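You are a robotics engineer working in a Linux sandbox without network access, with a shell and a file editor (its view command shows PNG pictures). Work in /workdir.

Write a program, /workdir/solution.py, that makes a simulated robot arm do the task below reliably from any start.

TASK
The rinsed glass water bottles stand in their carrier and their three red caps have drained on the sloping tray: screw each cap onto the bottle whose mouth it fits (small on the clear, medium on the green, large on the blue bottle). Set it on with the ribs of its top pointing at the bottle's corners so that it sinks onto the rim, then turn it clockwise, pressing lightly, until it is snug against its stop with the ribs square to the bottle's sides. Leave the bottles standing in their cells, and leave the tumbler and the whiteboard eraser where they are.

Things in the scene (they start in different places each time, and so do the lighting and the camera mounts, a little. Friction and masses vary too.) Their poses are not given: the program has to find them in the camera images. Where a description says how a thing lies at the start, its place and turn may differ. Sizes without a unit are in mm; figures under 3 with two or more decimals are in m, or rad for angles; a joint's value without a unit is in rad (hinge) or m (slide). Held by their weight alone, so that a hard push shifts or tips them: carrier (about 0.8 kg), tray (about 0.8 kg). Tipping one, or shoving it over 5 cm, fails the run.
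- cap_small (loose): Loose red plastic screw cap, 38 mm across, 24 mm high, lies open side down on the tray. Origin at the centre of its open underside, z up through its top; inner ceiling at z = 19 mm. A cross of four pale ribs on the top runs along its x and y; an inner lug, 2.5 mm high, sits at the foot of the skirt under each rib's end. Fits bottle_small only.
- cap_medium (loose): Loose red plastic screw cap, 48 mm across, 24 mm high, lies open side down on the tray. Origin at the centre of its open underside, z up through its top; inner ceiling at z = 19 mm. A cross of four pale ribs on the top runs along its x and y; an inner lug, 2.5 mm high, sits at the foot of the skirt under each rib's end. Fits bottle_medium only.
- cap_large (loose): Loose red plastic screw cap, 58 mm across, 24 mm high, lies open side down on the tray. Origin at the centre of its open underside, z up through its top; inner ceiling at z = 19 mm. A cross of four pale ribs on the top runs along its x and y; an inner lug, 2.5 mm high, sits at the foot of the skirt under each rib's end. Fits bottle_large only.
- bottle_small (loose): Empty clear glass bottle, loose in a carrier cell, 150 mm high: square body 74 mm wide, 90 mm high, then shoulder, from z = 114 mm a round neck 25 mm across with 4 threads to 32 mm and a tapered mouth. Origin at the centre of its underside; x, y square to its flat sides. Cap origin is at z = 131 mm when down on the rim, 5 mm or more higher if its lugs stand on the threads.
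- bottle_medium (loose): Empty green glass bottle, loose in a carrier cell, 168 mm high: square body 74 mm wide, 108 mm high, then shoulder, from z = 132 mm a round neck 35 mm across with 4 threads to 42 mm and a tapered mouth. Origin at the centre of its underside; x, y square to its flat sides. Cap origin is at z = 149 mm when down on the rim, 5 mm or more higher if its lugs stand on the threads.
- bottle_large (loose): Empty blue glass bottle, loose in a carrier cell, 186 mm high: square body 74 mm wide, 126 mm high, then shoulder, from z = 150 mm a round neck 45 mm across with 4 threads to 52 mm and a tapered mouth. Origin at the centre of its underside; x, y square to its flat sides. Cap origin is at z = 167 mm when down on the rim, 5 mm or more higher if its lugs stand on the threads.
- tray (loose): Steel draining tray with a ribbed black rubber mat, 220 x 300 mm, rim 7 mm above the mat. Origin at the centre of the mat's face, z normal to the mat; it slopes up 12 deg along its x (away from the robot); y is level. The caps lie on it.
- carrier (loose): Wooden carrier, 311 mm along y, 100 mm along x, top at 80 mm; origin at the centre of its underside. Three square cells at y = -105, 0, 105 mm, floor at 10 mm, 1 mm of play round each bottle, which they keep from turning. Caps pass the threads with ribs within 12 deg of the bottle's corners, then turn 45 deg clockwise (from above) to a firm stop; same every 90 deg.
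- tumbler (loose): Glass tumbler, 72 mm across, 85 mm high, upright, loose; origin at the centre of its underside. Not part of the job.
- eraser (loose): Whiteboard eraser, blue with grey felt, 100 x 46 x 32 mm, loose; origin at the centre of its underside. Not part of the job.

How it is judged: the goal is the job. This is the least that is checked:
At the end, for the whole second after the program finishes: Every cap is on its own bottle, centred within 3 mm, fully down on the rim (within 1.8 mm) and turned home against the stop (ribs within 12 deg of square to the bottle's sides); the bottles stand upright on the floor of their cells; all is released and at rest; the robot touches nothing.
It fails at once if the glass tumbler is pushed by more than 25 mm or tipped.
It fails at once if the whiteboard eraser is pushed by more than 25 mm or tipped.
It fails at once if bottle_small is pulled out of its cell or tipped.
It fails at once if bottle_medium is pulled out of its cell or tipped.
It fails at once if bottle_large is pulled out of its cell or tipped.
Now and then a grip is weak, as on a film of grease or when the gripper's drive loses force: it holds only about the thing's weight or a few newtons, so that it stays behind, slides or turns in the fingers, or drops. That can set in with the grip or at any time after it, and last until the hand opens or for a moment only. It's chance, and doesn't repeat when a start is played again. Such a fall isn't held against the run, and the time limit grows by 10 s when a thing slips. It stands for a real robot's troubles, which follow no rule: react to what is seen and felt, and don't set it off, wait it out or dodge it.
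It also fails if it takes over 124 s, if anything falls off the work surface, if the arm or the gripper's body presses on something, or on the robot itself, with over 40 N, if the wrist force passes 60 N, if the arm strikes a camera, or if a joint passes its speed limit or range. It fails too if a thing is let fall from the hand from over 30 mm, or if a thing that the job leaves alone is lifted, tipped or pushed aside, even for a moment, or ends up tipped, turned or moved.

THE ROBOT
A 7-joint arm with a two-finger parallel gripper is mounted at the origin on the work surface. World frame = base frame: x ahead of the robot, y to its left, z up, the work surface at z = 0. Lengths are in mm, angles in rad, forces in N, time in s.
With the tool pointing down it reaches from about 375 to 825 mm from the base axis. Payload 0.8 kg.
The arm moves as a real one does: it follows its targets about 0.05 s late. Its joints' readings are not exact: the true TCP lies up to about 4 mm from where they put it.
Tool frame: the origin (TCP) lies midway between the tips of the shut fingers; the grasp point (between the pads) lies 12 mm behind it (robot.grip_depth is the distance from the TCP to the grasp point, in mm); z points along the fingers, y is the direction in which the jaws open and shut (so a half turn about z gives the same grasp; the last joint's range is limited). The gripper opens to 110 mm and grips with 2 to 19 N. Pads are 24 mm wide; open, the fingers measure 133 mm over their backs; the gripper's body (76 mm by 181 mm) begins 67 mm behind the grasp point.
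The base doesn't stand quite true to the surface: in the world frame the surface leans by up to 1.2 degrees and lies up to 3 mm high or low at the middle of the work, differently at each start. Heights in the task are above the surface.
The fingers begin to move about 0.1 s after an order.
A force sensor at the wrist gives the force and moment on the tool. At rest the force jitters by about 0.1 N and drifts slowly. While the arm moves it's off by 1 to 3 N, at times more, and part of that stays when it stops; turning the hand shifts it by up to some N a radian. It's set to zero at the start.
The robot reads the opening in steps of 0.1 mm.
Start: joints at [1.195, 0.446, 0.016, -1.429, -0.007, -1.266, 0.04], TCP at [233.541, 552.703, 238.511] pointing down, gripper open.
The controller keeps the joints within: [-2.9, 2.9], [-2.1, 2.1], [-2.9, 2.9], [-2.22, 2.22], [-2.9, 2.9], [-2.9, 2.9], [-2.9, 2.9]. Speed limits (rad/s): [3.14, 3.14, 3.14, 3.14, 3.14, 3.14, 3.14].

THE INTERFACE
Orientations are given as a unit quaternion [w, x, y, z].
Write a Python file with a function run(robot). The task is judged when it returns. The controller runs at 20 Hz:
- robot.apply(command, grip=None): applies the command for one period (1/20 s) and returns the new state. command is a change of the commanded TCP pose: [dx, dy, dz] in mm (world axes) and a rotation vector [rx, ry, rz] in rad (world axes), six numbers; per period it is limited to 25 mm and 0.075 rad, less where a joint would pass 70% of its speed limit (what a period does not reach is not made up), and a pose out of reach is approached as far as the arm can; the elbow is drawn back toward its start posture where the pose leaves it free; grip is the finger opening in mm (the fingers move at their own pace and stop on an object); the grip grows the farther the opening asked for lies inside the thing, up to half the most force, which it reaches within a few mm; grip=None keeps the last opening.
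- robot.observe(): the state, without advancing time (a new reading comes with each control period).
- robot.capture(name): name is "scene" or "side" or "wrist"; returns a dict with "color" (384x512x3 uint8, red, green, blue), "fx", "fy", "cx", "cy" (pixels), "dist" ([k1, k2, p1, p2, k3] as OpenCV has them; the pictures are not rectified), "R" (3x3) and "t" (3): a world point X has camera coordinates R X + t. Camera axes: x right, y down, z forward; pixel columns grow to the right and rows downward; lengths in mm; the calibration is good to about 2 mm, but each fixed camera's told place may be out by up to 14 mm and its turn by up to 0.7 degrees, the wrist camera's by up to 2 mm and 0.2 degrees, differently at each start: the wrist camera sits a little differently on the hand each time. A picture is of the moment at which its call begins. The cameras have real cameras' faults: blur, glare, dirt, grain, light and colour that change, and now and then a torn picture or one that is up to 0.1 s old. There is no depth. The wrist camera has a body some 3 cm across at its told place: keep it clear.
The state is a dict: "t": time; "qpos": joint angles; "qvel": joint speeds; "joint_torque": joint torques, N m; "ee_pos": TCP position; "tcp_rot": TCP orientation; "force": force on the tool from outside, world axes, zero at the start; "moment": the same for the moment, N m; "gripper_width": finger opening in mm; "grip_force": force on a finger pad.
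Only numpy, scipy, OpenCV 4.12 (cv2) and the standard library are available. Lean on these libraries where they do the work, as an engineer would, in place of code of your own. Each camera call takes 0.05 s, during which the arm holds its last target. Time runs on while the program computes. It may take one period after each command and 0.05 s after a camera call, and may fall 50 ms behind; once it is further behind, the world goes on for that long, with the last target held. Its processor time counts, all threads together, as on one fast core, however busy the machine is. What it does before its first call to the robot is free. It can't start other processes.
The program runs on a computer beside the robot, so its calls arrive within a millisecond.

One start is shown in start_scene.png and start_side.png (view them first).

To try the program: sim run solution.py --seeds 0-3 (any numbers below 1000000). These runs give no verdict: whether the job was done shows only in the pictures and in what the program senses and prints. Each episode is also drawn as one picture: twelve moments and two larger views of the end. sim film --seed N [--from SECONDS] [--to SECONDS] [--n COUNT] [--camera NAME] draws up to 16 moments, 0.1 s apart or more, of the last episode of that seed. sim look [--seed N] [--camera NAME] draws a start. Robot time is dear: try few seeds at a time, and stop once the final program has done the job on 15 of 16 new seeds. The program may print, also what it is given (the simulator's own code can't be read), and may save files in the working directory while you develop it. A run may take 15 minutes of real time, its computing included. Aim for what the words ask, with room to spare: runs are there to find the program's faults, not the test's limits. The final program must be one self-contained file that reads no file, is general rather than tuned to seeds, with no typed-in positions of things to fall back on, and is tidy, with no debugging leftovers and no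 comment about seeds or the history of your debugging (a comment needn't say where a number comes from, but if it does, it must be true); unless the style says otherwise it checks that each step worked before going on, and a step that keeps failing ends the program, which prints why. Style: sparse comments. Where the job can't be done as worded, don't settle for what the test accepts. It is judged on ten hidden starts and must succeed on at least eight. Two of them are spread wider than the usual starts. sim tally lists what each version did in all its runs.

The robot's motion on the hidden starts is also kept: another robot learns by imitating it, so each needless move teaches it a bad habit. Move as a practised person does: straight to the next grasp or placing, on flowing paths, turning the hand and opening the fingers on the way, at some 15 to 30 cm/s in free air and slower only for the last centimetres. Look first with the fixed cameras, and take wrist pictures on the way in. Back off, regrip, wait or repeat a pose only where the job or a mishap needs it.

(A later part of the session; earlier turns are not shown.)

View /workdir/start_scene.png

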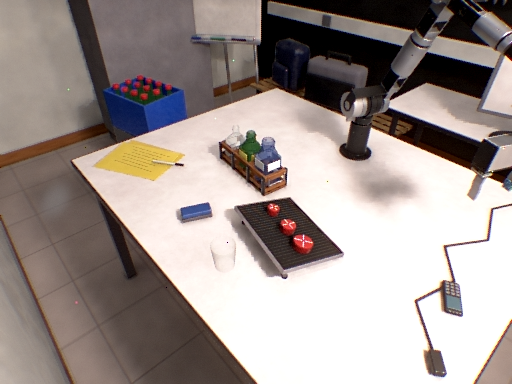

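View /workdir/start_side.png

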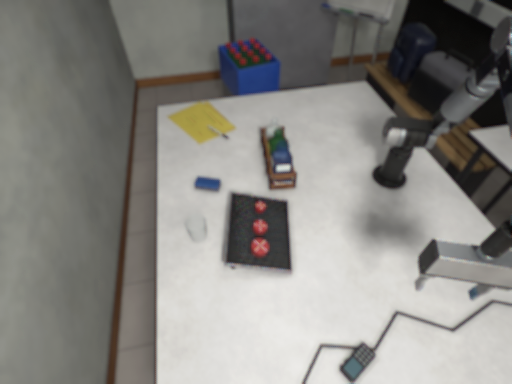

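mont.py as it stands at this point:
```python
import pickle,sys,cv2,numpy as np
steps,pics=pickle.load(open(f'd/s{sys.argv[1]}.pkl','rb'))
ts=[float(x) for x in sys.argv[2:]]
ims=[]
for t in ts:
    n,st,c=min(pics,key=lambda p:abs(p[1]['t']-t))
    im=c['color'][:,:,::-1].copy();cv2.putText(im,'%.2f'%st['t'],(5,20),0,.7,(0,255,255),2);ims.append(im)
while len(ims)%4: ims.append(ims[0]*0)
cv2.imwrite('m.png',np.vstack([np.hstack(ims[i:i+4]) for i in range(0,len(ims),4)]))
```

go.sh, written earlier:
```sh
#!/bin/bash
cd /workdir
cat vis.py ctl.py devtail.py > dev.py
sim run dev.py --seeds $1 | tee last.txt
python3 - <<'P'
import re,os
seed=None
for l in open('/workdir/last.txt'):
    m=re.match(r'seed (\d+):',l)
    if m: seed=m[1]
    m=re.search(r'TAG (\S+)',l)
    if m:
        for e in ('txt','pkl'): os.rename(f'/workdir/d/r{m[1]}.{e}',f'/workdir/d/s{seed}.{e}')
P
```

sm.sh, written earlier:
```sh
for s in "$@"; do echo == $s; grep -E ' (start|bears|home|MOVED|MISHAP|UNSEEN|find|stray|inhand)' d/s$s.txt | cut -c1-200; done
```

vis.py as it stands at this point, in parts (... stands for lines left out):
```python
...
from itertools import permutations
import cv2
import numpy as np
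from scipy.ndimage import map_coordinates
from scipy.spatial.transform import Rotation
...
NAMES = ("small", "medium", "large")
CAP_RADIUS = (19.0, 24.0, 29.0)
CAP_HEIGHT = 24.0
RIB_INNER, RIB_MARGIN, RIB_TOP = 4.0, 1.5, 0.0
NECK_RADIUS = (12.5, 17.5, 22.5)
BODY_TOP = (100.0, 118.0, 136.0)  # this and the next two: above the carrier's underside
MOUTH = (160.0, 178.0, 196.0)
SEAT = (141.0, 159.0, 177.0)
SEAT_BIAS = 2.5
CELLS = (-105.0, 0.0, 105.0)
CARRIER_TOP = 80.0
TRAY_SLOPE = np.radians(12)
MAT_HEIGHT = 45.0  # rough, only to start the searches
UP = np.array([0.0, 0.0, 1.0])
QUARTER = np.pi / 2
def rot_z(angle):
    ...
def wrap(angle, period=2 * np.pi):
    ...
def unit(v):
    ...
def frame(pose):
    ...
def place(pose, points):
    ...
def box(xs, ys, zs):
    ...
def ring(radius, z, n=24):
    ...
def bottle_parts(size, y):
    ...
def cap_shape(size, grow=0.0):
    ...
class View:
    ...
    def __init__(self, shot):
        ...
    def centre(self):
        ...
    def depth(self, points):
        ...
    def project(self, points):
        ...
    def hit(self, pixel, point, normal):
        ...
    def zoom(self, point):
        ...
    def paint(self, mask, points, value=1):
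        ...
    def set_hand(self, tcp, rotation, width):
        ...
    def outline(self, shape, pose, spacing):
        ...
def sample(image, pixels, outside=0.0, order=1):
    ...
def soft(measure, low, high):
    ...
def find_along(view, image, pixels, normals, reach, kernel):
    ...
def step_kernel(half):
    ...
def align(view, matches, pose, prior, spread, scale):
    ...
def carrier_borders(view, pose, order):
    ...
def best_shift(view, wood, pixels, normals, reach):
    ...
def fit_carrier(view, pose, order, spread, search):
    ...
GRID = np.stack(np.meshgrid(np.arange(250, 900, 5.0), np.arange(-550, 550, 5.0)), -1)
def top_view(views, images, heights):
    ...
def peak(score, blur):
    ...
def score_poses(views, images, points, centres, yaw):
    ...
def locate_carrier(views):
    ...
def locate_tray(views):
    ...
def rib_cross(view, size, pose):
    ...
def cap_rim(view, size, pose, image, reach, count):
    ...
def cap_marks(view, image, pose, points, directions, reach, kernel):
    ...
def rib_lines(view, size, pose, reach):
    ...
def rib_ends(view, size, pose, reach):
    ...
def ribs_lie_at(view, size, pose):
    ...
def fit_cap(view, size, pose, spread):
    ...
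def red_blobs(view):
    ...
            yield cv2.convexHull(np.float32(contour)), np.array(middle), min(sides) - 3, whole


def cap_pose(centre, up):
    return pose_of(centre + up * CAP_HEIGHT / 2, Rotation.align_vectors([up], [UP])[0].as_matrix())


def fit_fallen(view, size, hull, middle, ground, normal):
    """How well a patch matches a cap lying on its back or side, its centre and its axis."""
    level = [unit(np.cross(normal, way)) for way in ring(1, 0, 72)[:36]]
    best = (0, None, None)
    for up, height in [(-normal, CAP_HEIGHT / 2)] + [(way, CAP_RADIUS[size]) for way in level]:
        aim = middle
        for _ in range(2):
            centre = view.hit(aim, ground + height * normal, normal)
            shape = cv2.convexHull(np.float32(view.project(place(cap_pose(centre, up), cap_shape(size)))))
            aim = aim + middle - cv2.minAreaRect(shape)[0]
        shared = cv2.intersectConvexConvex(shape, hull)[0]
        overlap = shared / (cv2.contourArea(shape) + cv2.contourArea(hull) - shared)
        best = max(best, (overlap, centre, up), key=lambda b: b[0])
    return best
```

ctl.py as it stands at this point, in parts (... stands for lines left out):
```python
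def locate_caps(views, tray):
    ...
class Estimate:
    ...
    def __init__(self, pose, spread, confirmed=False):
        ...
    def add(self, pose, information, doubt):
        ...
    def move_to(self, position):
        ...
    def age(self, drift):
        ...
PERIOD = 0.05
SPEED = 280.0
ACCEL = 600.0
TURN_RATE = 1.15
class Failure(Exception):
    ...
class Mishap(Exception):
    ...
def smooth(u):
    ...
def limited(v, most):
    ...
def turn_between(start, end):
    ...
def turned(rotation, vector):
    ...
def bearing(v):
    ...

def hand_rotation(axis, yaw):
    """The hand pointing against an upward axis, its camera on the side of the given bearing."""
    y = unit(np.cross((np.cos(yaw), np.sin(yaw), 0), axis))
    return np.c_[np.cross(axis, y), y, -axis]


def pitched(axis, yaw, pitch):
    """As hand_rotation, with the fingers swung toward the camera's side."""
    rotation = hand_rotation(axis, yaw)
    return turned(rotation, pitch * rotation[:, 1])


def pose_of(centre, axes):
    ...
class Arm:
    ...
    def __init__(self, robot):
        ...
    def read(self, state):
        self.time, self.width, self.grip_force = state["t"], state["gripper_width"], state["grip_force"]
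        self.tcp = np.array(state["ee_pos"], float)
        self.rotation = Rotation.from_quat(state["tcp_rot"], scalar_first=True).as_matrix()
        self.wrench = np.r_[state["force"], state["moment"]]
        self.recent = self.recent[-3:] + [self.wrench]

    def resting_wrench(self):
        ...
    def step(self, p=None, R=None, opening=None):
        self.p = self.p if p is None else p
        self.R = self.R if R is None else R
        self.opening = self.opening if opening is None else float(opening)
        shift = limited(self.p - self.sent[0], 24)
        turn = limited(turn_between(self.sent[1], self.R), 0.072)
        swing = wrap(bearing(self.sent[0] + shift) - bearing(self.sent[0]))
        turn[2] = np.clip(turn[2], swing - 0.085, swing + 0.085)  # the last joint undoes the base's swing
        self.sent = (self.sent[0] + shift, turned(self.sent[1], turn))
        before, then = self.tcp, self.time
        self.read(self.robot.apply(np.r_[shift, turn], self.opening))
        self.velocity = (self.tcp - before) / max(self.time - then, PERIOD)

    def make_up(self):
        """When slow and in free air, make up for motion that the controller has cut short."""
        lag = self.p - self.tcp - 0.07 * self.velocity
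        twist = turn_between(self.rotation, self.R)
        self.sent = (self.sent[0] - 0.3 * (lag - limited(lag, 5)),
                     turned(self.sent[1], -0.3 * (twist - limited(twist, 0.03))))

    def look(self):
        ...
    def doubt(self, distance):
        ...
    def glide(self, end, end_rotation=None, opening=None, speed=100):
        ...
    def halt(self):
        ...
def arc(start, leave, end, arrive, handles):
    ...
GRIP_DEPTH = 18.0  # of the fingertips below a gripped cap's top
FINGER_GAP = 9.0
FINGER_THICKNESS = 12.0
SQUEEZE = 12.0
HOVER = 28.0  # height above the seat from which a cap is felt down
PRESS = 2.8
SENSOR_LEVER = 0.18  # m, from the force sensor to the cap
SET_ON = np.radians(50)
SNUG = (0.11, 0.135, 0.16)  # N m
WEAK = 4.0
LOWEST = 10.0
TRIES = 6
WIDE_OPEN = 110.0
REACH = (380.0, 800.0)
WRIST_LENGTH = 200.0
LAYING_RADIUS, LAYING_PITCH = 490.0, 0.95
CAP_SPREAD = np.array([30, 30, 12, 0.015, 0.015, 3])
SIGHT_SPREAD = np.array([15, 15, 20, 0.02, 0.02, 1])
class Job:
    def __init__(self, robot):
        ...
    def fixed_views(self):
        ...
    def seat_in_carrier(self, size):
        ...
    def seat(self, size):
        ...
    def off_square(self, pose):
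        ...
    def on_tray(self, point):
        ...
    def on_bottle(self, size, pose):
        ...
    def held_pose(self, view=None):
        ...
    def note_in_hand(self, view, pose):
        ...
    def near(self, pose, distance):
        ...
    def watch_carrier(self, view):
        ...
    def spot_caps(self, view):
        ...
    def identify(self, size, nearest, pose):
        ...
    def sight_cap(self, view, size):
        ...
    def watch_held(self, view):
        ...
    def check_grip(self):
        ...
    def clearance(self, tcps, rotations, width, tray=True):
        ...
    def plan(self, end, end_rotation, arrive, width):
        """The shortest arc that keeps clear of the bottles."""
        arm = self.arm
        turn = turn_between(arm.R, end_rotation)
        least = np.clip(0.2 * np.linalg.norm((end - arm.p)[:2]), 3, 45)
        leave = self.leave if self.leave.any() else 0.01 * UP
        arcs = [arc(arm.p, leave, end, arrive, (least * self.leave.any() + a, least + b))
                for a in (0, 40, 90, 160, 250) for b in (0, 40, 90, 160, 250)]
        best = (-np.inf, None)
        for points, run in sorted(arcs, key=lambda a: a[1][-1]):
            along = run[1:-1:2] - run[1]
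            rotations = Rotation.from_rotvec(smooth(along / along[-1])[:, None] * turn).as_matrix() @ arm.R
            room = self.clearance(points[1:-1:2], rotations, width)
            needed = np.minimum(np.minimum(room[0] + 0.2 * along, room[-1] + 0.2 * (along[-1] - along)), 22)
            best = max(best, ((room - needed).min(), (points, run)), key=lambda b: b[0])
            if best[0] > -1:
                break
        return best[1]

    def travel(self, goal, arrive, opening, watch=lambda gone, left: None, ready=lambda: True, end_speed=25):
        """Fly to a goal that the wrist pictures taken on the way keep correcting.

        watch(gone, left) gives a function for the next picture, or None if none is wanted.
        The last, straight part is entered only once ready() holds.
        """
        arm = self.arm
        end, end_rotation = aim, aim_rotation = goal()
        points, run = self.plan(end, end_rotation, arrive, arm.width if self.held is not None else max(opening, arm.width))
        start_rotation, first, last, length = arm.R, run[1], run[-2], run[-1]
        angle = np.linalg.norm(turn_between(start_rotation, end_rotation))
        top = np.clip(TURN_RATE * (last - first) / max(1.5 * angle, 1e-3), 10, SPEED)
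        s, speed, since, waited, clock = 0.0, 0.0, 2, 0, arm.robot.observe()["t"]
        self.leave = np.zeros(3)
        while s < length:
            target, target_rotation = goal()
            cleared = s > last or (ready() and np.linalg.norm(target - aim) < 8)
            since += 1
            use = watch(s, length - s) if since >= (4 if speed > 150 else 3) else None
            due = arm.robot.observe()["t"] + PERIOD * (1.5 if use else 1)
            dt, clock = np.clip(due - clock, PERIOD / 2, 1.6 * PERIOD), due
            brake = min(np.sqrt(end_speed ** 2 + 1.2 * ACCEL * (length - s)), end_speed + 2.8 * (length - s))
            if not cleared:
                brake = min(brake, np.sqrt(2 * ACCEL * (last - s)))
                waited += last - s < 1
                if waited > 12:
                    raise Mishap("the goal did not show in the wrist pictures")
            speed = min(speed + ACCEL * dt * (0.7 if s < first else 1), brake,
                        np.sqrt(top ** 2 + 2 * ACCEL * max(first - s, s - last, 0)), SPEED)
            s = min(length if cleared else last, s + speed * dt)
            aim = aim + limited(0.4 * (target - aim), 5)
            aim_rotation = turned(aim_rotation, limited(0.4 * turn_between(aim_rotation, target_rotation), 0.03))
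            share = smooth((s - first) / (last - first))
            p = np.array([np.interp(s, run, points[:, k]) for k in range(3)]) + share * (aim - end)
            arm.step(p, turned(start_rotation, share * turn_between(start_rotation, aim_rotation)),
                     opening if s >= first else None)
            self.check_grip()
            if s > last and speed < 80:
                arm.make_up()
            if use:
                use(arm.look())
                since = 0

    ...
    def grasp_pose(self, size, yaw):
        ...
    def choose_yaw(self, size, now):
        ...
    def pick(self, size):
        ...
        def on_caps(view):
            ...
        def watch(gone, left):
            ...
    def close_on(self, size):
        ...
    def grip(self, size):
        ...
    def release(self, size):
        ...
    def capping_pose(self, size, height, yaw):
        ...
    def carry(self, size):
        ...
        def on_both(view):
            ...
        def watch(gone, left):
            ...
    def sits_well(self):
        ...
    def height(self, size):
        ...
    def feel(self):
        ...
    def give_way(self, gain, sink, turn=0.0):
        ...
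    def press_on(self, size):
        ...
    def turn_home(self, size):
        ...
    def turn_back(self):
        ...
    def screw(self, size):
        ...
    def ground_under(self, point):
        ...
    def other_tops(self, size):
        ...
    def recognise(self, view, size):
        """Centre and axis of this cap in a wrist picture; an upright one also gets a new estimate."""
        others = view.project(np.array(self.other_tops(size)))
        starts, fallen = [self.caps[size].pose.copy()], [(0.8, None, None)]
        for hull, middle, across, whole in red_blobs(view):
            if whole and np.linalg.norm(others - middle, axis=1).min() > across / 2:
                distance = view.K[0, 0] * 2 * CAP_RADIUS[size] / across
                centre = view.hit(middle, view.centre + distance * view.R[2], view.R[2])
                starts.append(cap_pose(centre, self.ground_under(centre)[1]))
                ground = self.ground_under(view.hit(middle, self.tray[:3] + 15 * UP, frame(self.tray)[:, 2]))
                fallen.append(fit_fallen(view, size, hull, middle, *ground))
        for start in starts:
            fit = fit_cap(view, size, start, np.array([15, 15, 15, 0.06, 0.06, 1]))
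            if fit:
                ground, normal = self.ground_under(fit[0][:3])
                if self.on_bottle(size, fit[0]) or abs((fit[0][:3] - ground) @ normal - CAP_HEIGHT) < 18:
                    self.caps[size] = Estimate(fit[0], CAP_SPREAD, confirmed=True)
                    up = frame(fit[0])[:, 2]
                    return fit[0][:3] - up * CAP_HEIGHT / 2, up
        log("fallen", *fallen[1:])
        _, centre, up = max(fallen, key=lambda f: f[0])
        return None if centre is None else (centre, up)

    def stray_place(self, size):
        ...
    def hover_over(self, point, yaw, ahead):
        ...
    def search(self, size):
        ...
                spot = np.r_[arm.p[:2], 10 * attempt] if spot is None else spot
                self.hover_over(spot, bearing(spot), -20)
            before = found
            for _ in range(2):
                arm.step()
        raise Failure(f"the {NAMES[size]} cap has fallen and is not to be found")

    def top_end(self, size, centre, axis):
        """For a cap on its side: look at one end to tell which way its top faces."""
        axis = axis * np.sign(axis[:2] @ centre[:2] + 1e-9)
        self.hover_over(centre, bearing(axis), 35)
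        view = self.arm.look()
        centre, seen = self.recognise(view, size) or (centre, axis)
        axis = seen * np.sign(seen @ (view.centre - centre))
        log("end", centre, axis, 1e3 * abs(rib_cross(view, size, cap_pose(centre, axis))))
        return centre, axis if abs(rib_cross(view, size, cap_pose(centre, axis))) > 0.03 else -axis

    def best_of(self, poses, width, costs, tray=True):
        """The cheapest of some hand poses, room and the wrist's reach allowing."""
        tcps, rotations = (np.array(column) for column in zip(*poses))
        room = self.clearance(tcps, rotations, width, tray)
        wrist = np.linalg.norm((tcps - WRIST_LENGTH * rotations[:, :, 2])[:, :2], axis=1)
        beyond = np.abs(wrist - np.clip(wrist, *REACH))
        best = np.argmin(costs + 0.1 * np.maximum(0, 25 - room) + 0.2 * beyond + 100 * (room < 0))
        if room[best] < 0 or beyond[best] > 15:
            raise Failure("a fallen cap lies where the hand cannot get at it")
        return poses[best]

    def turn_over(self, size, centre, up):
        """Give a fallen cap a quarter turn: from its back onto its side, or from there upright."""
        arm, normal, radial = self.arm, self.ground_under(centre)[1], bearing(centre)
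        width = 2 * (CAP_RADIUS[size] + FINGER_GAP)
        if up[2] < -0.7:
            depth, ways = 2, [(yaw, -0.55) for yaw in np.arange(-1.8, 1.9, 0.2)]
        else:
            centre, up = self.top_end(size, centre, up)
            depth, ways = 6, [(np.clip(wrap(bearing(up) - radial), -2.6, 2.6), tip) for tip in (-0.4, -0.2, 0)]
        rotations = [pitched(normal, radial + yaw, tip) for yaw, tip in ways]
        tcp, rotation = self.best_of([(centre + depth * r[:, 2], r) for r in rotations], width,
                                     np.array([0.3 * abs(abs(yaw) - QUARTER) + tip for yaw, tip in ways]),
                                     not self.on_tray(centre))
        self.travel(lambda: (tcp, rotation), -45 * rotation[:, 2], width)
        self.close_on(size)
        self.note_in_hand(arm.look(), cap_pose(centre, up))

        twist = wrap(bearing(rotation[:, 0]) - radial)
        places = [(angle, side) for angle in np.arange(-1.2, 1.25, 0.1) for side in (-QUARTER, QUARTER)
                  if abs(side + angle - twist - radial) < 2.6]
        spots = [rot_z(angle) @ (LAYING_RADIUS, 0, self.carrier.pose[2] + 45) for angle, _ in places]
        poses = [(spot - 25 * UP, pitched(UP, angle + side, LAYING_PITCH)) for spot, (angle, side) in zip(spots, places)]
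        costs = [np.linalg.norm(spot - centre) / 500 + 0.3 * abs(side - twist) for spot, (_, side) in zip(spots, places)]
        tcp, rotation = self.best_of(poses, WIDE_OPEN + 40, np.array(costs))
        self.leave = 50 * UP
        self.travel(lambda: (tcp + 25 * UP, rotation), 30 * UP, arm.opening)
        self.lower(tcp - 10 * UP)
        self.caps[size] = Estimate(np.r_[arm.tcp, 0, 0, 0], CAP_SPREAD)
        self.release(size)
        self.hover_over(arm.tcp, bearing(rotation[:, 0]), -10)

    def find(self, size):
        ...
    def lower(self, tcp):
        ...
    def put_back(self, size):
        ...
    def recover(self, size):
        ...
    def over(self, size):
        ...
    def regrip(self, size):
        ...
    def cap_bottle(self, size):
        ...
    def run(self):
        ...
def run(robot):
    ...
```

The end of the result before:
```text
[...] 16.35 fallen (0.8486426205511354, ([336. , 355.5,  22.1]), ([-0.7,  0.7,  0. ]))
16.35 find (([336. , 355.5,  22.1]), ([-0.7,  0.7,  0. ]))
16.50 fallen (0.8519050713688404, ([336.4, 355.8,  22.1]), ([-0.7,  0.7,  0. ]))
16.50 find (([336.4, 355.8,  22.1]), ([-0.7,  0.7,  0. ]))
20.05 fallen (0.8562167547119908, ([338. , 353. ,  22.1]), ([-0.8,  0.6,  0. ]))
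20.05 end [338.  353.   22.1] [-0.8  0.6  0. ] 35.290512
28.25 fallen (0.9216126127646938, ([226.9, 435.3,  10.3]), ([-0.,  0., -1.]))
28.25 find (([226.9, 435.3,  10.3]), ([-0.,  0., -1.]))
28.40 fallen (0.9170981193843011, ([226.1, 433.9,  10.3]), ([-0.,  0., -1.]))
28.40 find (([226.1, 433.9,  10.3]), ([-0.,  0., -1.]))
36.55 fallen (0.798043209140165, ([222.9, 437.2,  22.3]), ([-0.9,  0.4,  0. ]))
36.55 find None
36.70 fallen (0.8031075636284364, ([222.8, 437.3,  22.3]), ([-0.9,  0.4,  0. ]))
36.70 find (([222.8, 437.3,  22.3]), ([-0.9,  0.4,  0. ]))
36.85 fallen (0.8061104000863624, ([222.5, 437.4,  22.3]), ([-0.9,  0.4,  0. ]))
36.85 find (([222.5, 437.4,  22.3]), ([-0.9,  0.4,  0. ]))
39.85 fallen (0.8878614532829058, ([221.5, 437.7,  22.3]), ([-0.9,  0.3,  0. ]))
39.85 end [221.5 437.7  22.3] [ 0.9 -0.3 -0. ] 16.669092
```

```bash
cd /workdir; python3 - <<'E'
import pickle,numpy as np
np.set_printoptions(precision=2,suppress=True,linewidth=200)
for k in (10,11,12):
    steps,pics=pickle.load(open(f'/workdir/d/s{k}.pkl','rb'));print(k)
    for s,c,g in steps[80::22]+steps[-1:]: print(round(s['t'],1),s['ee_pos'].round(),s['qpos'],g)
E
python3 mont.py 10 7 16.5 20.2 30.8; cp m.png a.png;python3 mont.py 11 15.45 20.5 18.1 31.5; cp m.png b.png; python3 mont.py 12 20 39.8 36.5 7.7; cp m.png c.png;  python3 mont.py 9 6.6 6.8 9.3 11.1; python3 -c "
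import cv2,numpy as np
cv2.imwrite('m.png',np.vstack([cv2.imread(f) for f in ('a.png','b.png','c.png','m.png')]))"
```

View /workdir/m.png

View /workdir/pics/film_35_11.png

```text
10
4.7 [601. 185. 182.] [ 0.45  0.51 -0.17 -1.5   0.1  -1.01  0.12] 66.0
6.0 [532. 298. 200.] [ 0.55  0.48 -0.02 -1.48  0.01 -1.15  0.05] 110.0
7.1 [513. 334. 161.] [ 0.6   0.53  0.01 -1.49 -0.01 -1.11  0.04] 110.0
8.3 [509. 337. 122.] [ 0.72  0.61  0.04 -1.54 -0.34 -1.11 -0.33] 66.0
9.4 [506. 339.  79.] [ 0.92  0.65 -0.06 -1.74 -0.75 -0.89 -0.7 ] 66.0
10.5 [526. 321.  42.] [ 0.95  0.73 -0.16 -1.74 -0.73 -0.78 -0.71] 36.0
11.6 [450. 353. 122.] [ 0.82  0.46  0.01 -1.77 -0.33 -0.86 -1.16] 36.0
12.7 [307. 402. 106.] [ 0.25  0.6   0.41 -1.78  0.59 -1.18 -2.24] 36.0
13.8 [263. 412.  40.] [ 0.28  0.75  0.4  -1.83  0.67 -1.12 -2.4 ] 36.0
14.9 [285. 400.  49.] [ 0.28  0.75  0.35 -1.79  0.67 -1.18 -2.41] 110.0
16.0 [277. 408. 131.] [ 0.95  0.34  0.06 -1.88  0.01 -0.92 -1.57] 110.0
17.2 [279. 405. 136.] [ 1.03  0.34 -0.02 -1.86  0.01 -0.93 -1.38] 110.0
18.3 [288. 400. 136.] [ 1.19  0.39 -0.25 -1.82  0.12 -0.94 -0.22] 110.0
19.4 [298. 394. 135.] [ 1.3   0.44 -0.43 -1.79  0.22 -0.96  1.02] 110.0
20.6 [298. 395. 125.] [ 1.24  0.44 -0.35 -1.8   0.18 -0.94  1.29] 66.0
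21.7 [280. 401. 108.] [ 1.13  0.47 -0.11 -1.77 -0.02 -1.05  0.73] 66.0
22.8 [269. 413.  92.] [ 1.13  0.5   0.07 -1.81 -0.34 -1.07 -0.14] 66.0
23.9 [252. 423.  70.] [ 1.2   0.49  0.11 -1.94 -0.54 -0.92 -0.81] 66.0
25.0 [262. 417.  22.] [ 1.28  0.58 -0.01 -1.98 -0.57 -0.77 -0.9 ] 66.0
26.1 [263. 417.  71.] [ 1.29  0.49 -0.05 -1.94 -0.44 -0.83 -1.06] 36.0
27.2 [267. 412.  65.] [ 0.27  0.72  0.39 -1.81  0.69 -1.18 -2.4 ] 36.0
28.3 [264. 413.  29.] [ 0.3   0.79  0.36 -1.81  0.7  -1.14 -2.44] 36.0
29.4 [289. 402.  58.] [ 0.33  0.7   0.31 -1.79  0.66 -1.16 -2.38] 110.0
30.5 [274. 407. 128.] [ 0.98  0.35  0.03 -1.88  0.03 -0.92 -1.58] 110.0
32.0 [276. 410. 106.] [ 1.09  0.39 -0.11 -1.89  0.09 -0.84 -1.08] 66.0
33.4 [274. 403.  68.] [ 1.35  0.51 -0.41 -1.89  0.24 -0.75  0.32] 66.0
34.8 [275. 405.  14.] [ 1.29  0.6  -0.33 -1.92  0.23 -0.63  0.57] 36.0
36.0 [352. 312. 109.] [ 1.06  0.39 -0.34 -1.92  0.13 -0.82  0.45] 36.0
37.1 [547.  88. 202.] [ 0.46  0.44 -0.35 -1.59  0.15 -1.11  0.19] 36.0
38.5 [663. -48. 191.] [ 0.08  0.64 -0.2  -1.27  0.13 -1.22  0.06] 36.0
39.6 [664. -49. 167.] [ 0.03  0.64 -0.12 -1.31  0.07 -1.17  0.09] 36.0
40.7 [663. -49. 164.] [ 0.06  0.65 -0.16 -1.31  0.1  -1.17  0.61] 36.0
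41.7 [666. -46. 163.] [ 0.08  0.67 -0.18 -1.29  0.1  -1.18  1.03] 66.0
11
4.6 [566.  42. 149.] [ 0.32  0.44 -0.19 -1.73 -0.06 -0.86 -0.13] 36.0
5.8 [563.  39. 183.] [ 0.3   0.39 -0.16 -1.7  -0.09 -0.94 -0.13] 66.0
6.9 [597.  95. 138.] [ 0.48  0.62 -0.08 -1.58 -0.54 -1.12 -0.56] 66.0
8.0 [626.  96.  77.] [ 0.57  0.78 -0.14 -1.59 -0.74 -1.03 -0.76] 66.0
9.2 [627.  88. 116.] [ 0.59  0.73 -0.19 -1.57 -0.69 -1.06 -0.84] 36.0
10.2 [506. 200. 134.] [ 0.3   0.44  0.12 -1.71 -0.   -1.03 -1.55] 36.0
11.3 [385. 309.  91.] [-0.03  0.66  0.4  -1.81  0.67 -1.2  -2.34] 36.0
12.4 [375. 316.  35.] [ 0.    0.77  0.37 -1.82  0.69 -1.13 -2.42] 36.0
13.6 [375. 315.  14.] [ 0.02  0.81  0.34 -1.81  0.7  -1.11 -2.46] 66.0
14.7 [390. 305.  94.] [ 0.46  0.42  0.11 -1.88  0.29 -0.9  -1.89] 110.0
15.9 [383. 309. 123.] [ 0.73  0.36 -0.02 -1.87  0.01 -0.91 -1.53] 110.0
17.1 [387. 311. 146.] [ 0.88  0.37 -0.2  -1.81  0.09 -0.97 -0.59] 110.0
18.2 [391. 315. 162.] [ 0.91  0.37 -0.24 -1.77  0.1  -1.01 -0.05] 110.0
19.4 [373. 331. 149.] [ 0.81  0.34 -0.05 -1.83  0.02 -0.97 -0.69] 110.0
20.4 [359. 347. 131.] [ 0.76  0.35  0.07 -1.86 -0.03 -0.93 -1.35] 110.0
21.6 [366. 334. 111.] [ 0.8   0.44 -0.05 -1.79  0.06 -1.01 -0.98] 66.0
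22.7 [374. 325.  92.] [ 0.77  0.56 -0.18 -1.69  0.32 -1.15 -0.09] 66.0
23.8 [386. 317.  72.] [ 0.69  0.58 -0.23 -1.74  0.55 -1.08  0.69] 66.0
24.9 [381. 318.  31.] [ 0.6   0.6  -0.13 -1.82  0.58 -0.93  0.88] 66.0
26.1 [376. 320.  63.] [ 0.56  0.53 -0.06 -1.83  0.51 -0.96  0.97] 36.0
27.1 [373. 318.  75.] [ 1.58  0.88 -0.58 -1.79 -0.46 -1.01  2.29] 36.0
28.2 [375. 316.  36.] [ 1.54  0.94 -0.51 -1.8  -0.52 -0.99  2.4 ] 36.0
29.4 [376. 315.  12.] [ 1.5   0.97 -0.46 -1.8  -0.56 -0.98  2.46] 66.0
30.4 [363. 335.  70.] [ 1.32  0.63 -0.33 -1.86 -0.42 -0.91  2.2 ] 110.0
31.6 [369. 324. 118.] [ 0.84  0.38 -0.09 -1.87  0.04 -0.89  1.59] 110.0
32.8 [365. 328.  97.] [ 0.96  0.38 -0.2  -1.96  0.06 -0.69  2.07] 66.0
33.9 [358. 328.  78.] [ 1.73  0.8  -1.04 -1.96  0.65 -0.57  2.89] 66.0
34.5 [371. 316.  89.] [ 1.58  1.91 -2.08 -1.89  1.68 -1.66  2.9 ] 66.0
12
4.8 [481.  -4. 146.] [ 0.41  0.32 -0.44 -1.93  0.21 -0.77 -0.7 ] 36.0
6.0 [479.  58. 207.] [ 0.5   0.25 -0.38 -1.82  0.09 -0.98 -0.24] 66.0
7.2 [365. 113. 130.] [ 0.63  0.2  -0.3  -2.1   0.08 -0.85 -0.02] 110.0
8.3 [347. 102.  87.] [ 0.53  0.37 -0.28 -2.03  0.19 -0.98 -0.01] 66.0
9.4 [314.  94.  10.] [ 0.35  0.63 -0.18 -1.98  0.29 -1.09  0.08] 66.0
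10.6 [316. 113.  80.] [ 0.38  0.47 -0.16 -1.97  0.24 -1.2   0.22] 36.0
11.7 [329. 258. 101.] [ 1.37  0.43 -0.4  -2.09 -0.47 -0.82  1.9 ] 36.0
12.8 [341. 352.  50.] [ 1.58  0.88 -0.43 -1.81 -0.6  -1.05  2.45] 36.0
13.9 [342. 352.  22.] [ 1.56  0.92 -0.4  -1.81 -0.62 -1.02  2.5 ] 36.0
15.0 [325. 373.  57.] [ 1.52  0.77 -0.35 -1.82 -0.57 -1.03  2.4 ] 110.0
16.1 [333. 360. 123.] [ 0.92  0.37 -0.07 -1.87  0.03 -0.91  1.61] 110.0
17.3 [331. 367. 125.] [ 0.87  0.36  0.01 -1.87 -0.   -0.91  1.24] 110.0
18.4 [323. 374. 129.] [ 0.73  0.33  0.21 -1.9  -0.08 -0.92 -0.08] 110.0
19.5 [316. 380. 131.] [ 0.67  0.32  0.3  -1.91 -0.11 -0.92 -1.22] 110.0
20.6 [323. 368.  69.] [ 1.05  0.47  0.06 -1.97 -0.52 -0.86 -0.97] 66.0
21.8 [339. 350.  17.] [ 1.12  0.58 -0.07 -1.99 -0.55 -0.72 -0.95] 36.0
22.9 [297. 382.  91.] [ 0.85  0.4   0.1  -1.92 -0.02 -0.87 -1.55] 36.0
24.0 [224. 437.  76.] [ 0.39  0.69  0.38 -1.82  0.69 -1.18 -2.37] 36.0
25.1 [222. 437.  30.] [ 0.41  0.77  0.35 -1.81  0.7  -1.13 -2.44] 36.0
26.2 [223. 437.   9.] [ 0.42  0.82  0.34 -1.81  0.7  -1.1  -2.47] 66.0
27.3 [242. 432.  80.] [ 0.77  0.46  0.15 -1.87  0.39 -0.92 -2.02] 110.0
28.5 [232. 434. 115.] [ 1.14  0.37 -0.02 -1.88  0.01 -0.88 -1.56] 66.0
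29.6 [223. 437.  18.] [ 1.64  0.69 -0.27 -1.92 -0.51 -0.78 -0.87] 66.0
30.8 [227. 432.  53.] [ 1.64  0.62 -0.28 -1.92 -0.49 -0.84 -0.92] 36.0
31.9 [226. 434.  72.] [ 0.69  0.49  0.21 -1.89  0.49 -0.94 -2.12] 36.0
33.0 [222. 438.  48.] [ 0.44  0.74  0.32 -1.81  0.72 -1.16 -2.43] 36.0
34.0 [222. 437.  21.] [ 0.44  0.79  0.31 -1.8   0.72 -1.13 -2.47] 36.0
35.1 [248. 429.  51.] [ 0.46  0.7   0.27 -1.79  0.67 -1.14 -2.39] 110.0
36.2 [233. 432. 120.] [ 1.13  0.36 -0.02 -1.88  0.02 -0.9  -1.56] 110.0
37.5 [237. 431. 124.] [ 1.2   0.38 -0.11 -1.86  0.05 -0.91 -1.22] 110.0
38.6 [246. 427. 129.] [ 1.38  0.43 -0.38 -1.81  0.19 -0.94  0.2 ] 110.0
39.7 [256. 425. 130.] [ 1.45  0.47 -0.5  -1.78  0.26 -0.96  1.29] 110.0
40.9 [242. 429. 112.] [ 1.46  0.44 -0.45 -1.87  0.25 -0.8   1.76] 66.0
42.0 [226. 430.  91.] [ 1.9   0.6  -0.84 -1.95  0.43 -0.61  2.87] 66.0
42.8 [238. 420.  98.] [ 1.8   1.91 -2.17 -1.89  1.74 -1.86  2.9 ] 66.0
```

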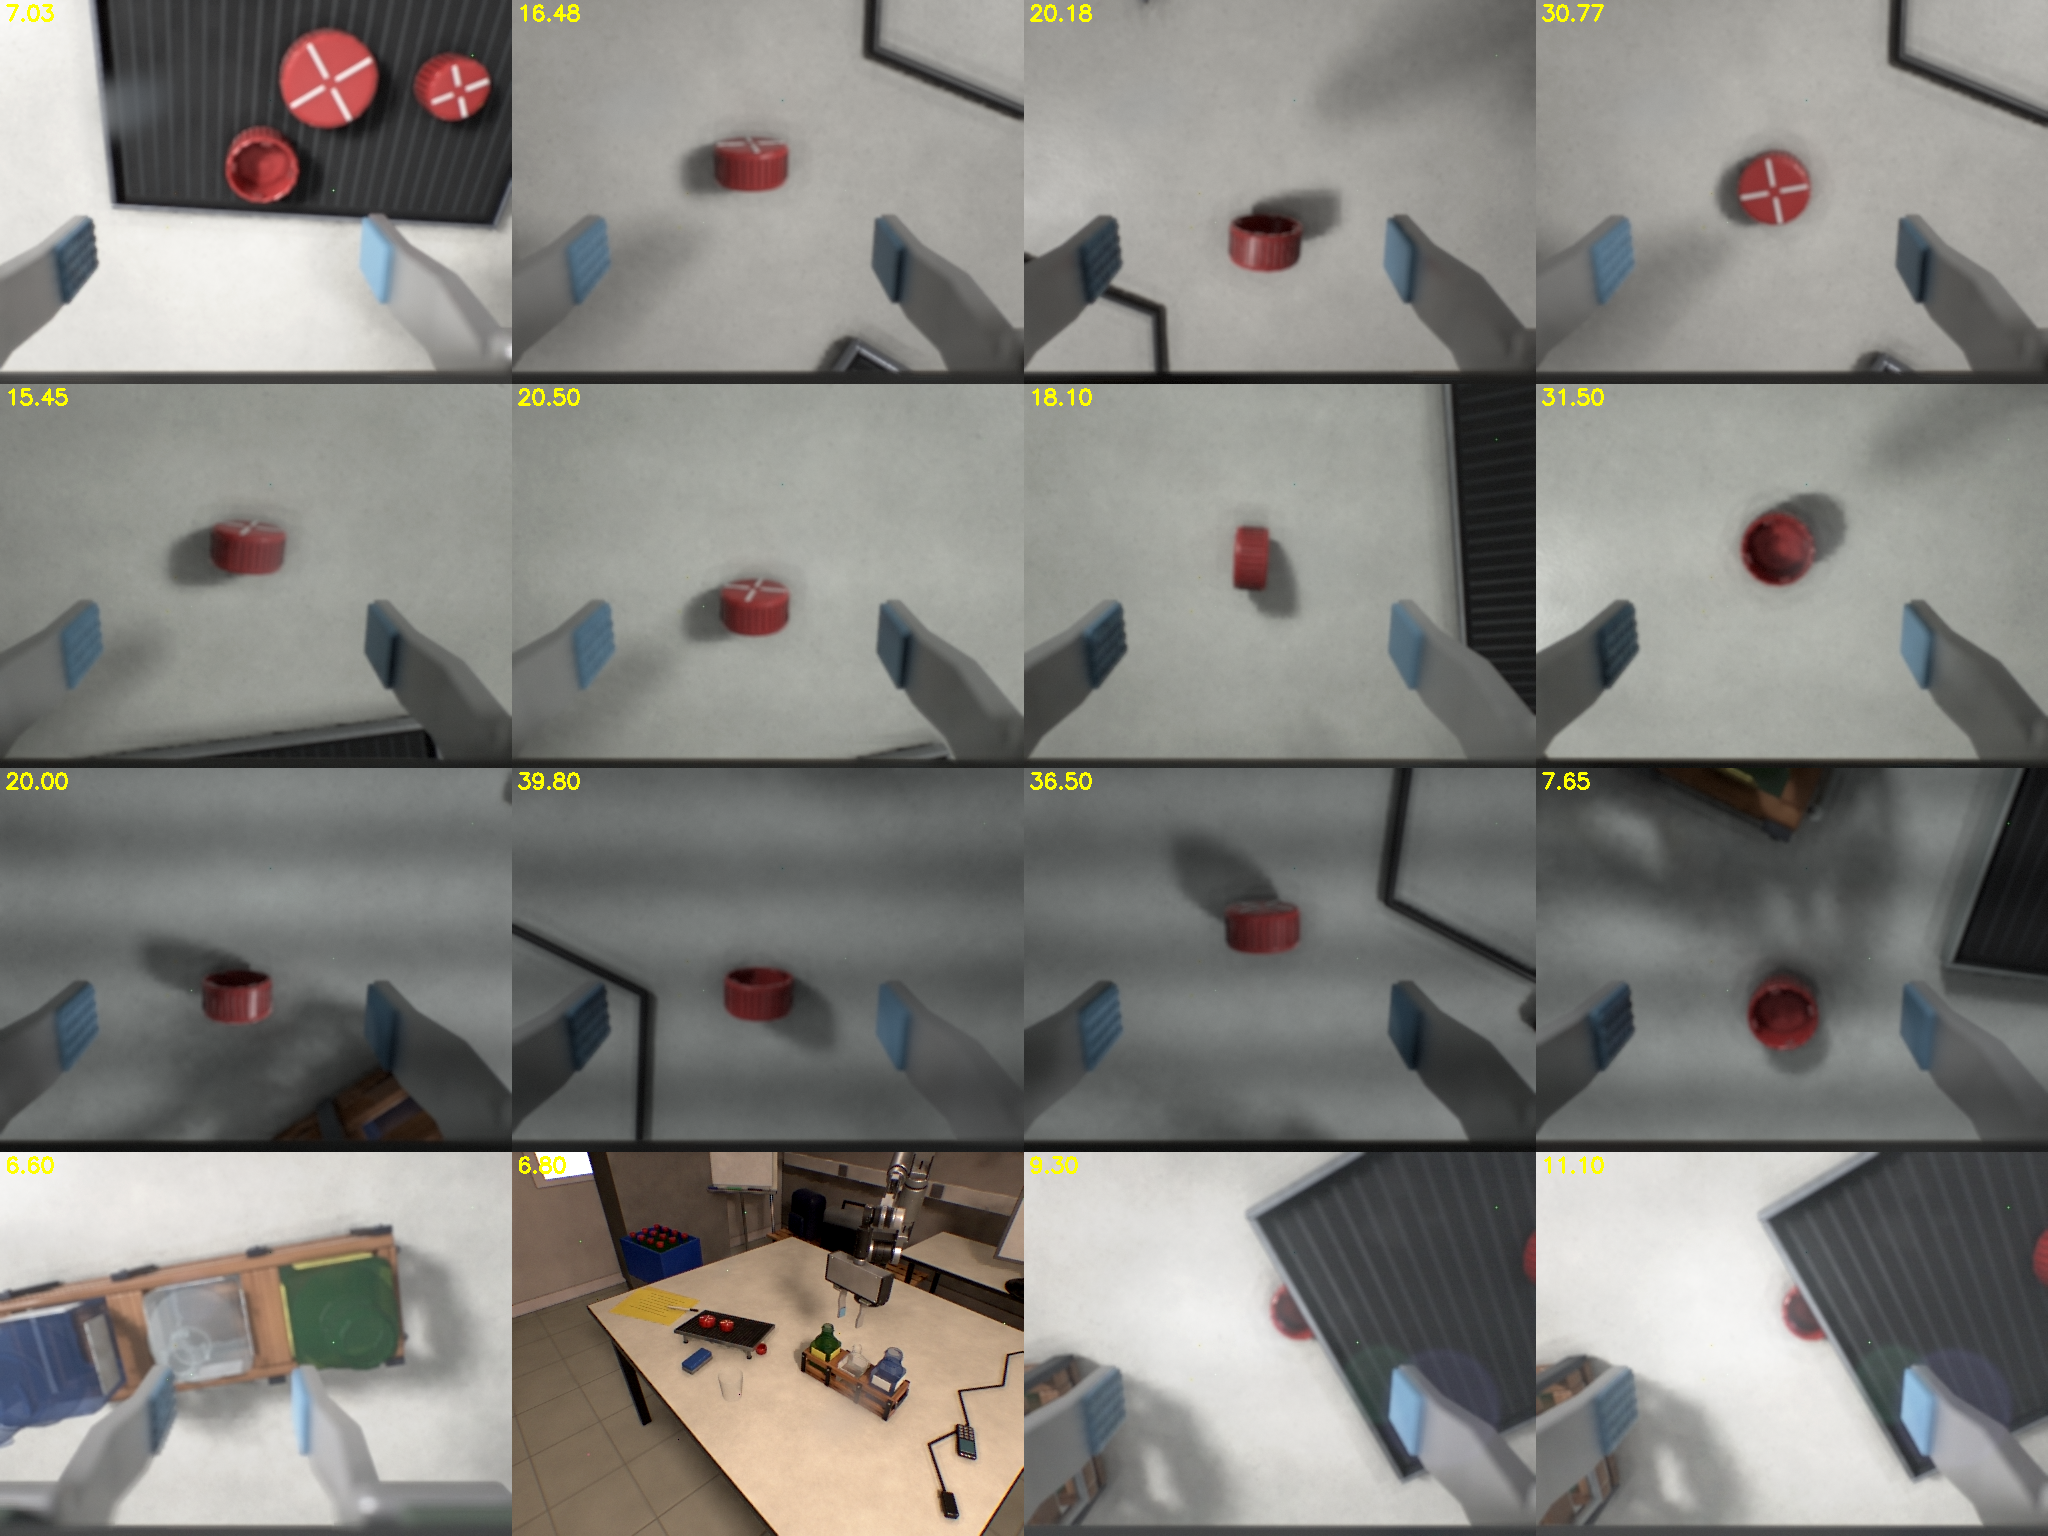

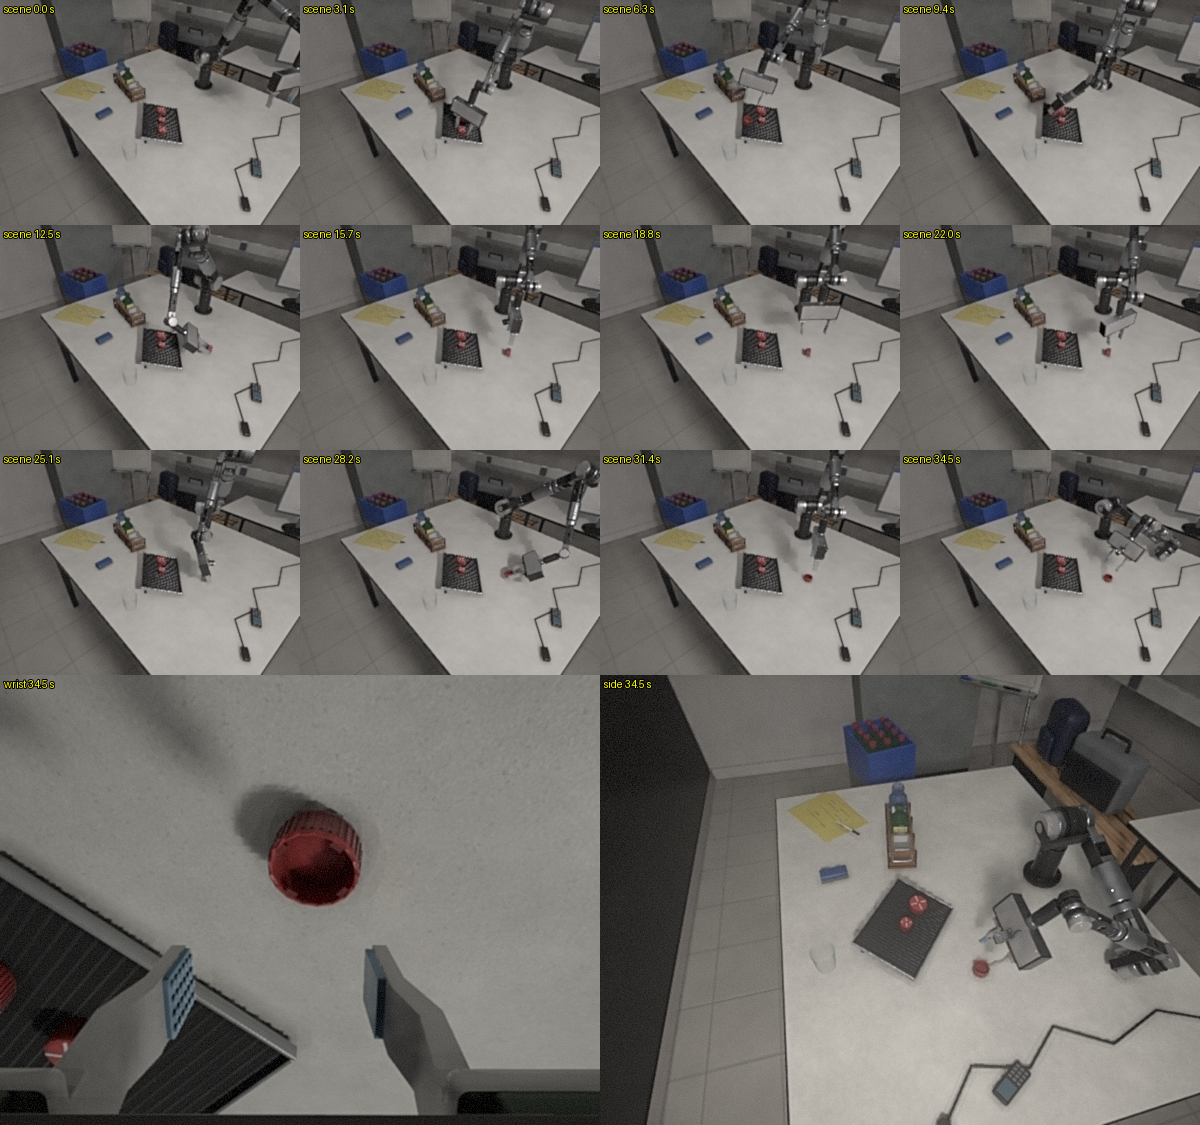

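```bash
cd /workdir; python3 - <<'E'
s=open('vis.py').read()
s=s.replace("def fit_fallen(",'''def shows_top(view, size, centre, axis):
    """Whether the end of a lying cap that faces the camera is its ribbed top and not its dark inside."""
    face = np.vstack([ring(share * CAP_RADIUS[size], 0) for share in (0.3, 0.45, 0.6)])
    face = sample(view.light, view.project(place(cap_pose(centre, axis), face)))
    skirt = sample(view.light, view.project(ring(0.3 * CAP_RADIUS[size], 0.9 * CAP_RADIUS[size]) * (1, 1, 1) + centre))
    log("end", float(np.percentile(face, 80) / np.median(skirt)))
    return np.percentile(face, 80) > 1.15 * np.median(skirt)


def fit_fallen(''').replace(" * (1, 1, 1)","")
open('vis.py','w').write(s)
s=open('ctl.py').read()
def sub(a,b,new):
    global s
    i=s.index(a);j=s.index(b,i) if b else len(s);s=s[:i]+new+s[j:]
def rep(a,b):
    global s
    assert a in s,a
    s=s.replace(a,b)
sub("    def top_end(","    def best_of",'''    def top_end(self, size, centre, axis):
        """For a cap on its side: look at one end to tell which way its top faces."""
        view = self.arm.look()
        if abs(axis @ unit(view.centre - centre)) < 0.3:
            yaw = bearing(centre) + wrap(bearing(axis) - bearing(centre), np.pi)
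            self.hover_over(centre, yaw, 35)
            view = self.arm.look()
            centre, axis = self.recognise(view, size) or (centre, axis)
        axis = axis * np.sign(axis @ (view.centre - centre))
        return centre, axis if shows_top(view, size, centre, axis) else -axis

''')
rep("bearing(rotation[:, 0]), -10)","bearing(rotation[:, 0]), 35)")
rep("fallen = [self.caps[size].pose.copy()], [(0.8, None, None)]","fallen = [self.caps[size].pose.copy()], [(0.75, None, None)]")
rep("""                ground = self.ground_under(view.hit(middle, self.tray[:3] + 15 * UP, frame(self.tray)[:, 2]))
                fallen.append(fit_fallen(view, size, hull, middle, *ground))
""","""                log("cross", 1e3 * abs(rib_cross(view, size, starts[-1])))
                if abs(rib_cross(view, size, starts[-1])) < 0.05:
                    ground = self.ground_under(view.hit(middle, self.tray[:3] + 15 * UP, frame(self.tray)[:, 2]))
                    fallen.append(fit_fallen(view, size, hull, middle, *ground))
""")
rep('''def pitched(''','''def swing(start, end, sweep, share):
    """A rotation part of the way from one to another, going round the vertical by the sweep."""
    return rot_z(share * sweep) @ turned(start, share * turn_between(start, rot_z(-sweep) @ end))


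def pitched(''')
rep('''    def make_up(self):''','''    def sweep_to(self, end, rotation):
        """Turn about the vertical to a pose, the way round that the last joint allows."""
        here, there = bearing(self.p), bearing(end)
        return there + wrap(bearing(rotation[:, 0]) - there) - here - wrap(bearing(self.R[:, 0]) - here)

    def make_up(self):''')
rep("""        turn = turn_between(arm.R, end_rotation)
        least""","""        sweep, shares = arm.sweep_to(end, end_rotation), np.linspace(0, 1, 21)
        turning = np.array([swing(arm.R, end_rotation, sweep, share) for share in shares])
        least""")
rep("rotations = Rotation.from_rotvec(smooth(along / along[-1])[:, None] * turn).as_matrix() @ arm.R","rotations = turning[np.rint(20 * smooth(along / along[-1])).astype(int)]")
rep("        angle = np.linalg.norm(turn_between(start_rotation, end_rotation))\n","        sweep = arm.sweep_to(end, end_rotation)\n        angle = max(abs(sweep), np.linalg.norm(turn_between(start_rotation, end_rotation)))\n")
rep("turned(start_rotation, share * turn_between(start_rotation, aim_rotation))","swing(start_rotation, aim_rotation, sweep, share)")
rep("""        self.velocity = (self.tcp - before) / max(self.time - then, PERIOD)
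""","""        self.velocity = (self.tcp - before) / max(self.time - then, PERIOD)
        if abs(self.joints[6]) > 2.85 or abs(self.joints[2]) > 1.3:
            raise Failure("the arm would have to wind itself up")
""")
rep("""        self.tcp = np.array(state["ee_pos"], float)
""","""        self.joints, self.tcp = state["qpos"], np.array(state["ee_pos"], float)
""")
rep("""        places = [(angle, side) for angle in np.arange(-1.2, 1.25, 0.1) for side in (-QUARTER, QUARTER)
                  if abs(side + angle - twist - radial) < 2.6]
""","""        places = [(angle, side) for angle in np.arange(-1.2, 1.25, 0.1) for side in (-QUARTER, QUARTER)]
""")
rep("np.array([0.3 * abs(abs(yaw) - QUARTER) + tip for yaw, tip in ways])","np.array([0.3 * abs(abs(yaw) - QUARTER) + 0.1 * abs(yaw - now) + tip for yaw, tip in ways])")
rep("        rotations = [pitched(normal","        now = wrap(bearing(arm.R[:, 0]) - radial)\n        rotations = [pitched(normal")
rep("        swing = wrap(bearing(self.sent[0] + shift)","        base = wrap(bearing(self.sent[0] + shift)");rep("swing - 0.085, swing + 0.085","base - 0.085, base + 0.085")
open('ctl.py','w').write(s)
E
sed -i 's/(fallen|/(cross|/' sm.sh; sed -i 's/SALT=0/SALT=5/' devcfg.py
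./go.sh 11-14 | grep -v -E 'TAG|printed'; sh sm.sh 11 12 13 14 | sed 's/array//g;s/np.float64//g'
```

```text
seed 11: ran (35.6 s, 0.05 s of it while the program computed)
  peaks (forces smoothed over 0.04 s; joint_speed as a share of its limit): {'wrist_N': 8.28, 'joint_speed': 0.55}
    drop at [582.  108.  123.7] [ -64.6 -256.5  106.2]
    4.6 s, medium cap: the cap slipped out of the fingers
    Stopped: dev: first cap done
seed 12: ran (17.46 s, 0.06 s of it while the program computed)
  peaks (forces smoothed over 0.04 s; joint_speed as a share of its limit): {'wrist_N': 9.67, 'joint_speed': 0.6}
    drop at [486.1 135.5 228.6] [ 25.2 199.1  56.1]
    5.8 s, medium cap: the cap slipped out of the fingers
    Stopped: the medium cap has fallen and is not to be found
seed 13: ran (39.89 s, 0.14 s of it while the program computed)
  peaks (forces smoothed over 0.04 s; joint_speed as a share of its limit): {'wrist_N': 13.9, 'joint_speed': 0.47}
    drop at [ 533.8 -146.   136.3] [-20.4 177.  221.6]
    5.6 s, medium cap: the cap slipped out of the fingers
    Stopped: dev: first cap done
seed 14: ran (78.9 s, 0.05 s of it while the program computed)
  peaks (forces smoothed over 0.04 s; joint_speed as a share of its limit): {'wrist_N': 7.63, 'joint_speed': 0.57}
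    drop at [504.8   1.7 196.9] [ 59.2 262.5  86.1]
    6.2 s, small cap: the cap slipped out of the fingers
    34.2 s, small cap: the fingers got no good hold of the cap
    Stopped: dev: first cap done
seed 11 drawn, picture: /workdir/pics/film_39_11.png
seed 12 drawn, picture: /workdir/pics/film_39_12.png
seed 13 drawn, picture: /workdir/pics/film_39_13.png
seed 14 drawn, picture: /workdir/pics/film_39_14.png
4 run
== 11
0.20 start (2, 1, 0) [ 480. -317.    0.    0.    0.  -12.] [561.  112.   45.   -7.8  -9.1 -40.5] [568.3 126.6  68.7] [623.3 186.6  69.3] [508.3  56.6  68.7]
3.45 inhand True [ -0.5   0.6 -16.4]
4.60 MISHAP medium cap: the cap slipped out of the fingers
5.25 cross 11.274444
5.25 find (([536.9, -27. ,  70.6]), ([ 0.2, -0.1, -1. ]))
5.40 cross 15.440855
5.40 find (([537.1, -28.4,  70.8]), ([ 0.2, -0.1, -1. ]))
15.55 cross 26.447641
15.55 find (([379.4, 312.8,  24. ]), ([-0.7,  0.7,  0. ]))
15.70 cross 27.646612
15.70 find (([379.5, 312.8,  24. ]), ([-0.7,  0.7,  0. ]))
15.75 end 2.34
23.50 cross 117.2486
23.50 find (([378.4, 313.1,   1.1]), ([-0.,  0.,  1.]))
23.65 cross 110.15813
23.65 find (([378.5, 313.2,   1.5]), ([-0.,  0.,  1.]))
27.35 inhand True [ -1.4   0.8 -19.3]
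32.40 bears 1 [-0.9 -0.3 -1.8]
34.10 home 1 True -3.97 -3.32 [-1.8  2.1 -1.7] [ -1.4   0.8 -19.3]
== 12
0.15 start (1, 0, 2) [502.6 277.    0.    0.    0.   -8. ] [ 520.  -124.    45.     1.9  -11.9    9. ] [ 531.  -191.7   69.6] [511.  -26.7  70.9] [ 521.  -101.7   70.5]
3.96 inhand True [  0.6   0.1 -15.7]
5.71 UNSEEN
5.76 MISHAP medium cap: the cap slipped out of the fingers
6.21 find None
6.36 cross 31.77543
6.36 find None
6.46 stray [ 545. -110.   55.]
8.86 find None
9.01 find None
9.16 find None
9.26 stray [450. 100. 100.]
11.26 cross 41.461353
11.26 find None
11.41 cross 41.667442
11.41 find None
11.56 cross 41.998783
11.56 find None
11.66 stray [ 545. -110.   55.]
13.66 find None
13.81 find None
13.96 find None
14.06 stray [450. 100. 100.]
16.06 cross 41.207806
16.06 find None
== 13
0.29 start (0, 1, 2) [533. 143.   0.   0.   0.  -8.] [ 527.  -257.    45.    -3.1  -11.6  -15. ] [ 532.  -243.5   69.8] [ 552.  -168.5   69.8] [ 512.  -318.5   69.8]
4.54 inhand True [ -0.1   1.2 -17.5]
5.59 MISHAP medium cap: the cap slipped out of the fingers
6.24 find None
6.39 find None
6.49 stray [ 295. -165.   15.]
8.94 cross 23.132164
8.94 find (([ 302.1, -157.9,   10.2]), ([-0.,  0., -1.]))
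9.09 cross 21.232105
9.09 find (([ 302.1, -157.9,   10.2]), ([-0.,  0., -1.]))
18.29 cross 6.977604
18.29 find (([ 232., -430.,   22.]), ([-0.9, -0.5,  0. ]))
18.44 cross 8.624684
18.44 find (([ 231.6, -429.2,   22. ]), ([-0.9, -0.4,  0. ]))
18.49 end 1.35
26.59 cross 100.79592
26.59 find (([ 231.3, -429.5,   11.3]), ([ 0., -0.,  1.]))
26.74 cross 97.35904
26.74 find (([ 231.2, -429.4,   11.6]), ([ 0., -0.,  1.]))
31.64 inhand True [  0.5   1.  -19.2]
36.79 bears 1 [-1.   0.2 -1.9]
38.39 home 1 True -4.80 -4.09 [-0.7  2.1 -1.9] [  0.5   1.  -19.2]
== 14
0.20 start (2, 1, 0) [613. 293.   0.   0.   0.   8.] [ 472.  -258.    45.    -5.2  -10.8  -25.5] [ 504.1 -187.1   69.2] [ 429.1 -337.1   68.5] [ 464.1 -267.1   68.8]
4.45 inhand True [ -0.4   0.6 -18.8]
6.15 MISHAP small cap: the cap slipped out of the fingers
6.80 find None
6.95 cross 13.9844885
6.95 find (([474.2, 136.3,  12. ]), ([-0., -0., -1.]))
7.10 cross 12.813674
7.10 find (([474.5, 136.2,  12. ]), ([-0., -0., -1.]))
17.10 cross 14.830014
17.10 find (([486.6,  30.9,  12. ]), ([-0., -0., -1.]))
17.25 cross 14.269139
17.25 find (([486.9,  30.9,  12. ]), ([-0., -0., -1.]))
28.80 cross 6.235531
28.80 find (([417.7, 254.4,  12. ]), ([-0., -0., -1.]))
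28.95 cross 9.00306
28.95 find (([418. , 254.3,  12. ]), ([-0., -0., -1.]))
34.25 MISHAP small cap: the fingers got no good hold of the cap
34.60 cross 15.128275
34.60 find None
34.75 cross 11.002172
34.75 find (([420.4, 250.1,  19. ]), ([-0.6, -0.8,  0. ]))
34.90 cross 4.1194315
34.90 find (([420.4, 251.3,  19. ]), ([-1. , -0.2,  0. ]))
38.30 cross 13.0523
38.30 end 1.57
46.90 cross 5.423113
46.90 find (([445.7, 216.8,  12. ]), ([-0., -0., -1.]))
47.05 cross 5.3141694
47.05 find (([445.6, 216.6,  12. ]), ([-0., -0., -1.]))
58.90 cross 1.2161182
58.90 find (([386.2, 303.2,  12. ]), ([-0., -0., -1.]))
59.05 cross 1.8147165
59.05 find (([387.1, 303. ,  12. ]), ([-0., -0., -1.]))
67.85 cross 94.09895
67.85 find (([384.2, 305.5,   2. ]), ([-0., -0.,  1.]))
68.00 cross 119.67482
68.00 find (([384.3, 305.6,   2.3]), ([-0., -0.,  1.]))
71.30 inhand True [ -0.1   0.6 -20.4]
75.85 bears 0 [-1.9 -0.6 -5.5]
77.40 home 0 True -4.09 -3.59 [-2.3  0.6 -5.3] [ -0.1   0.6 -20.4]
```

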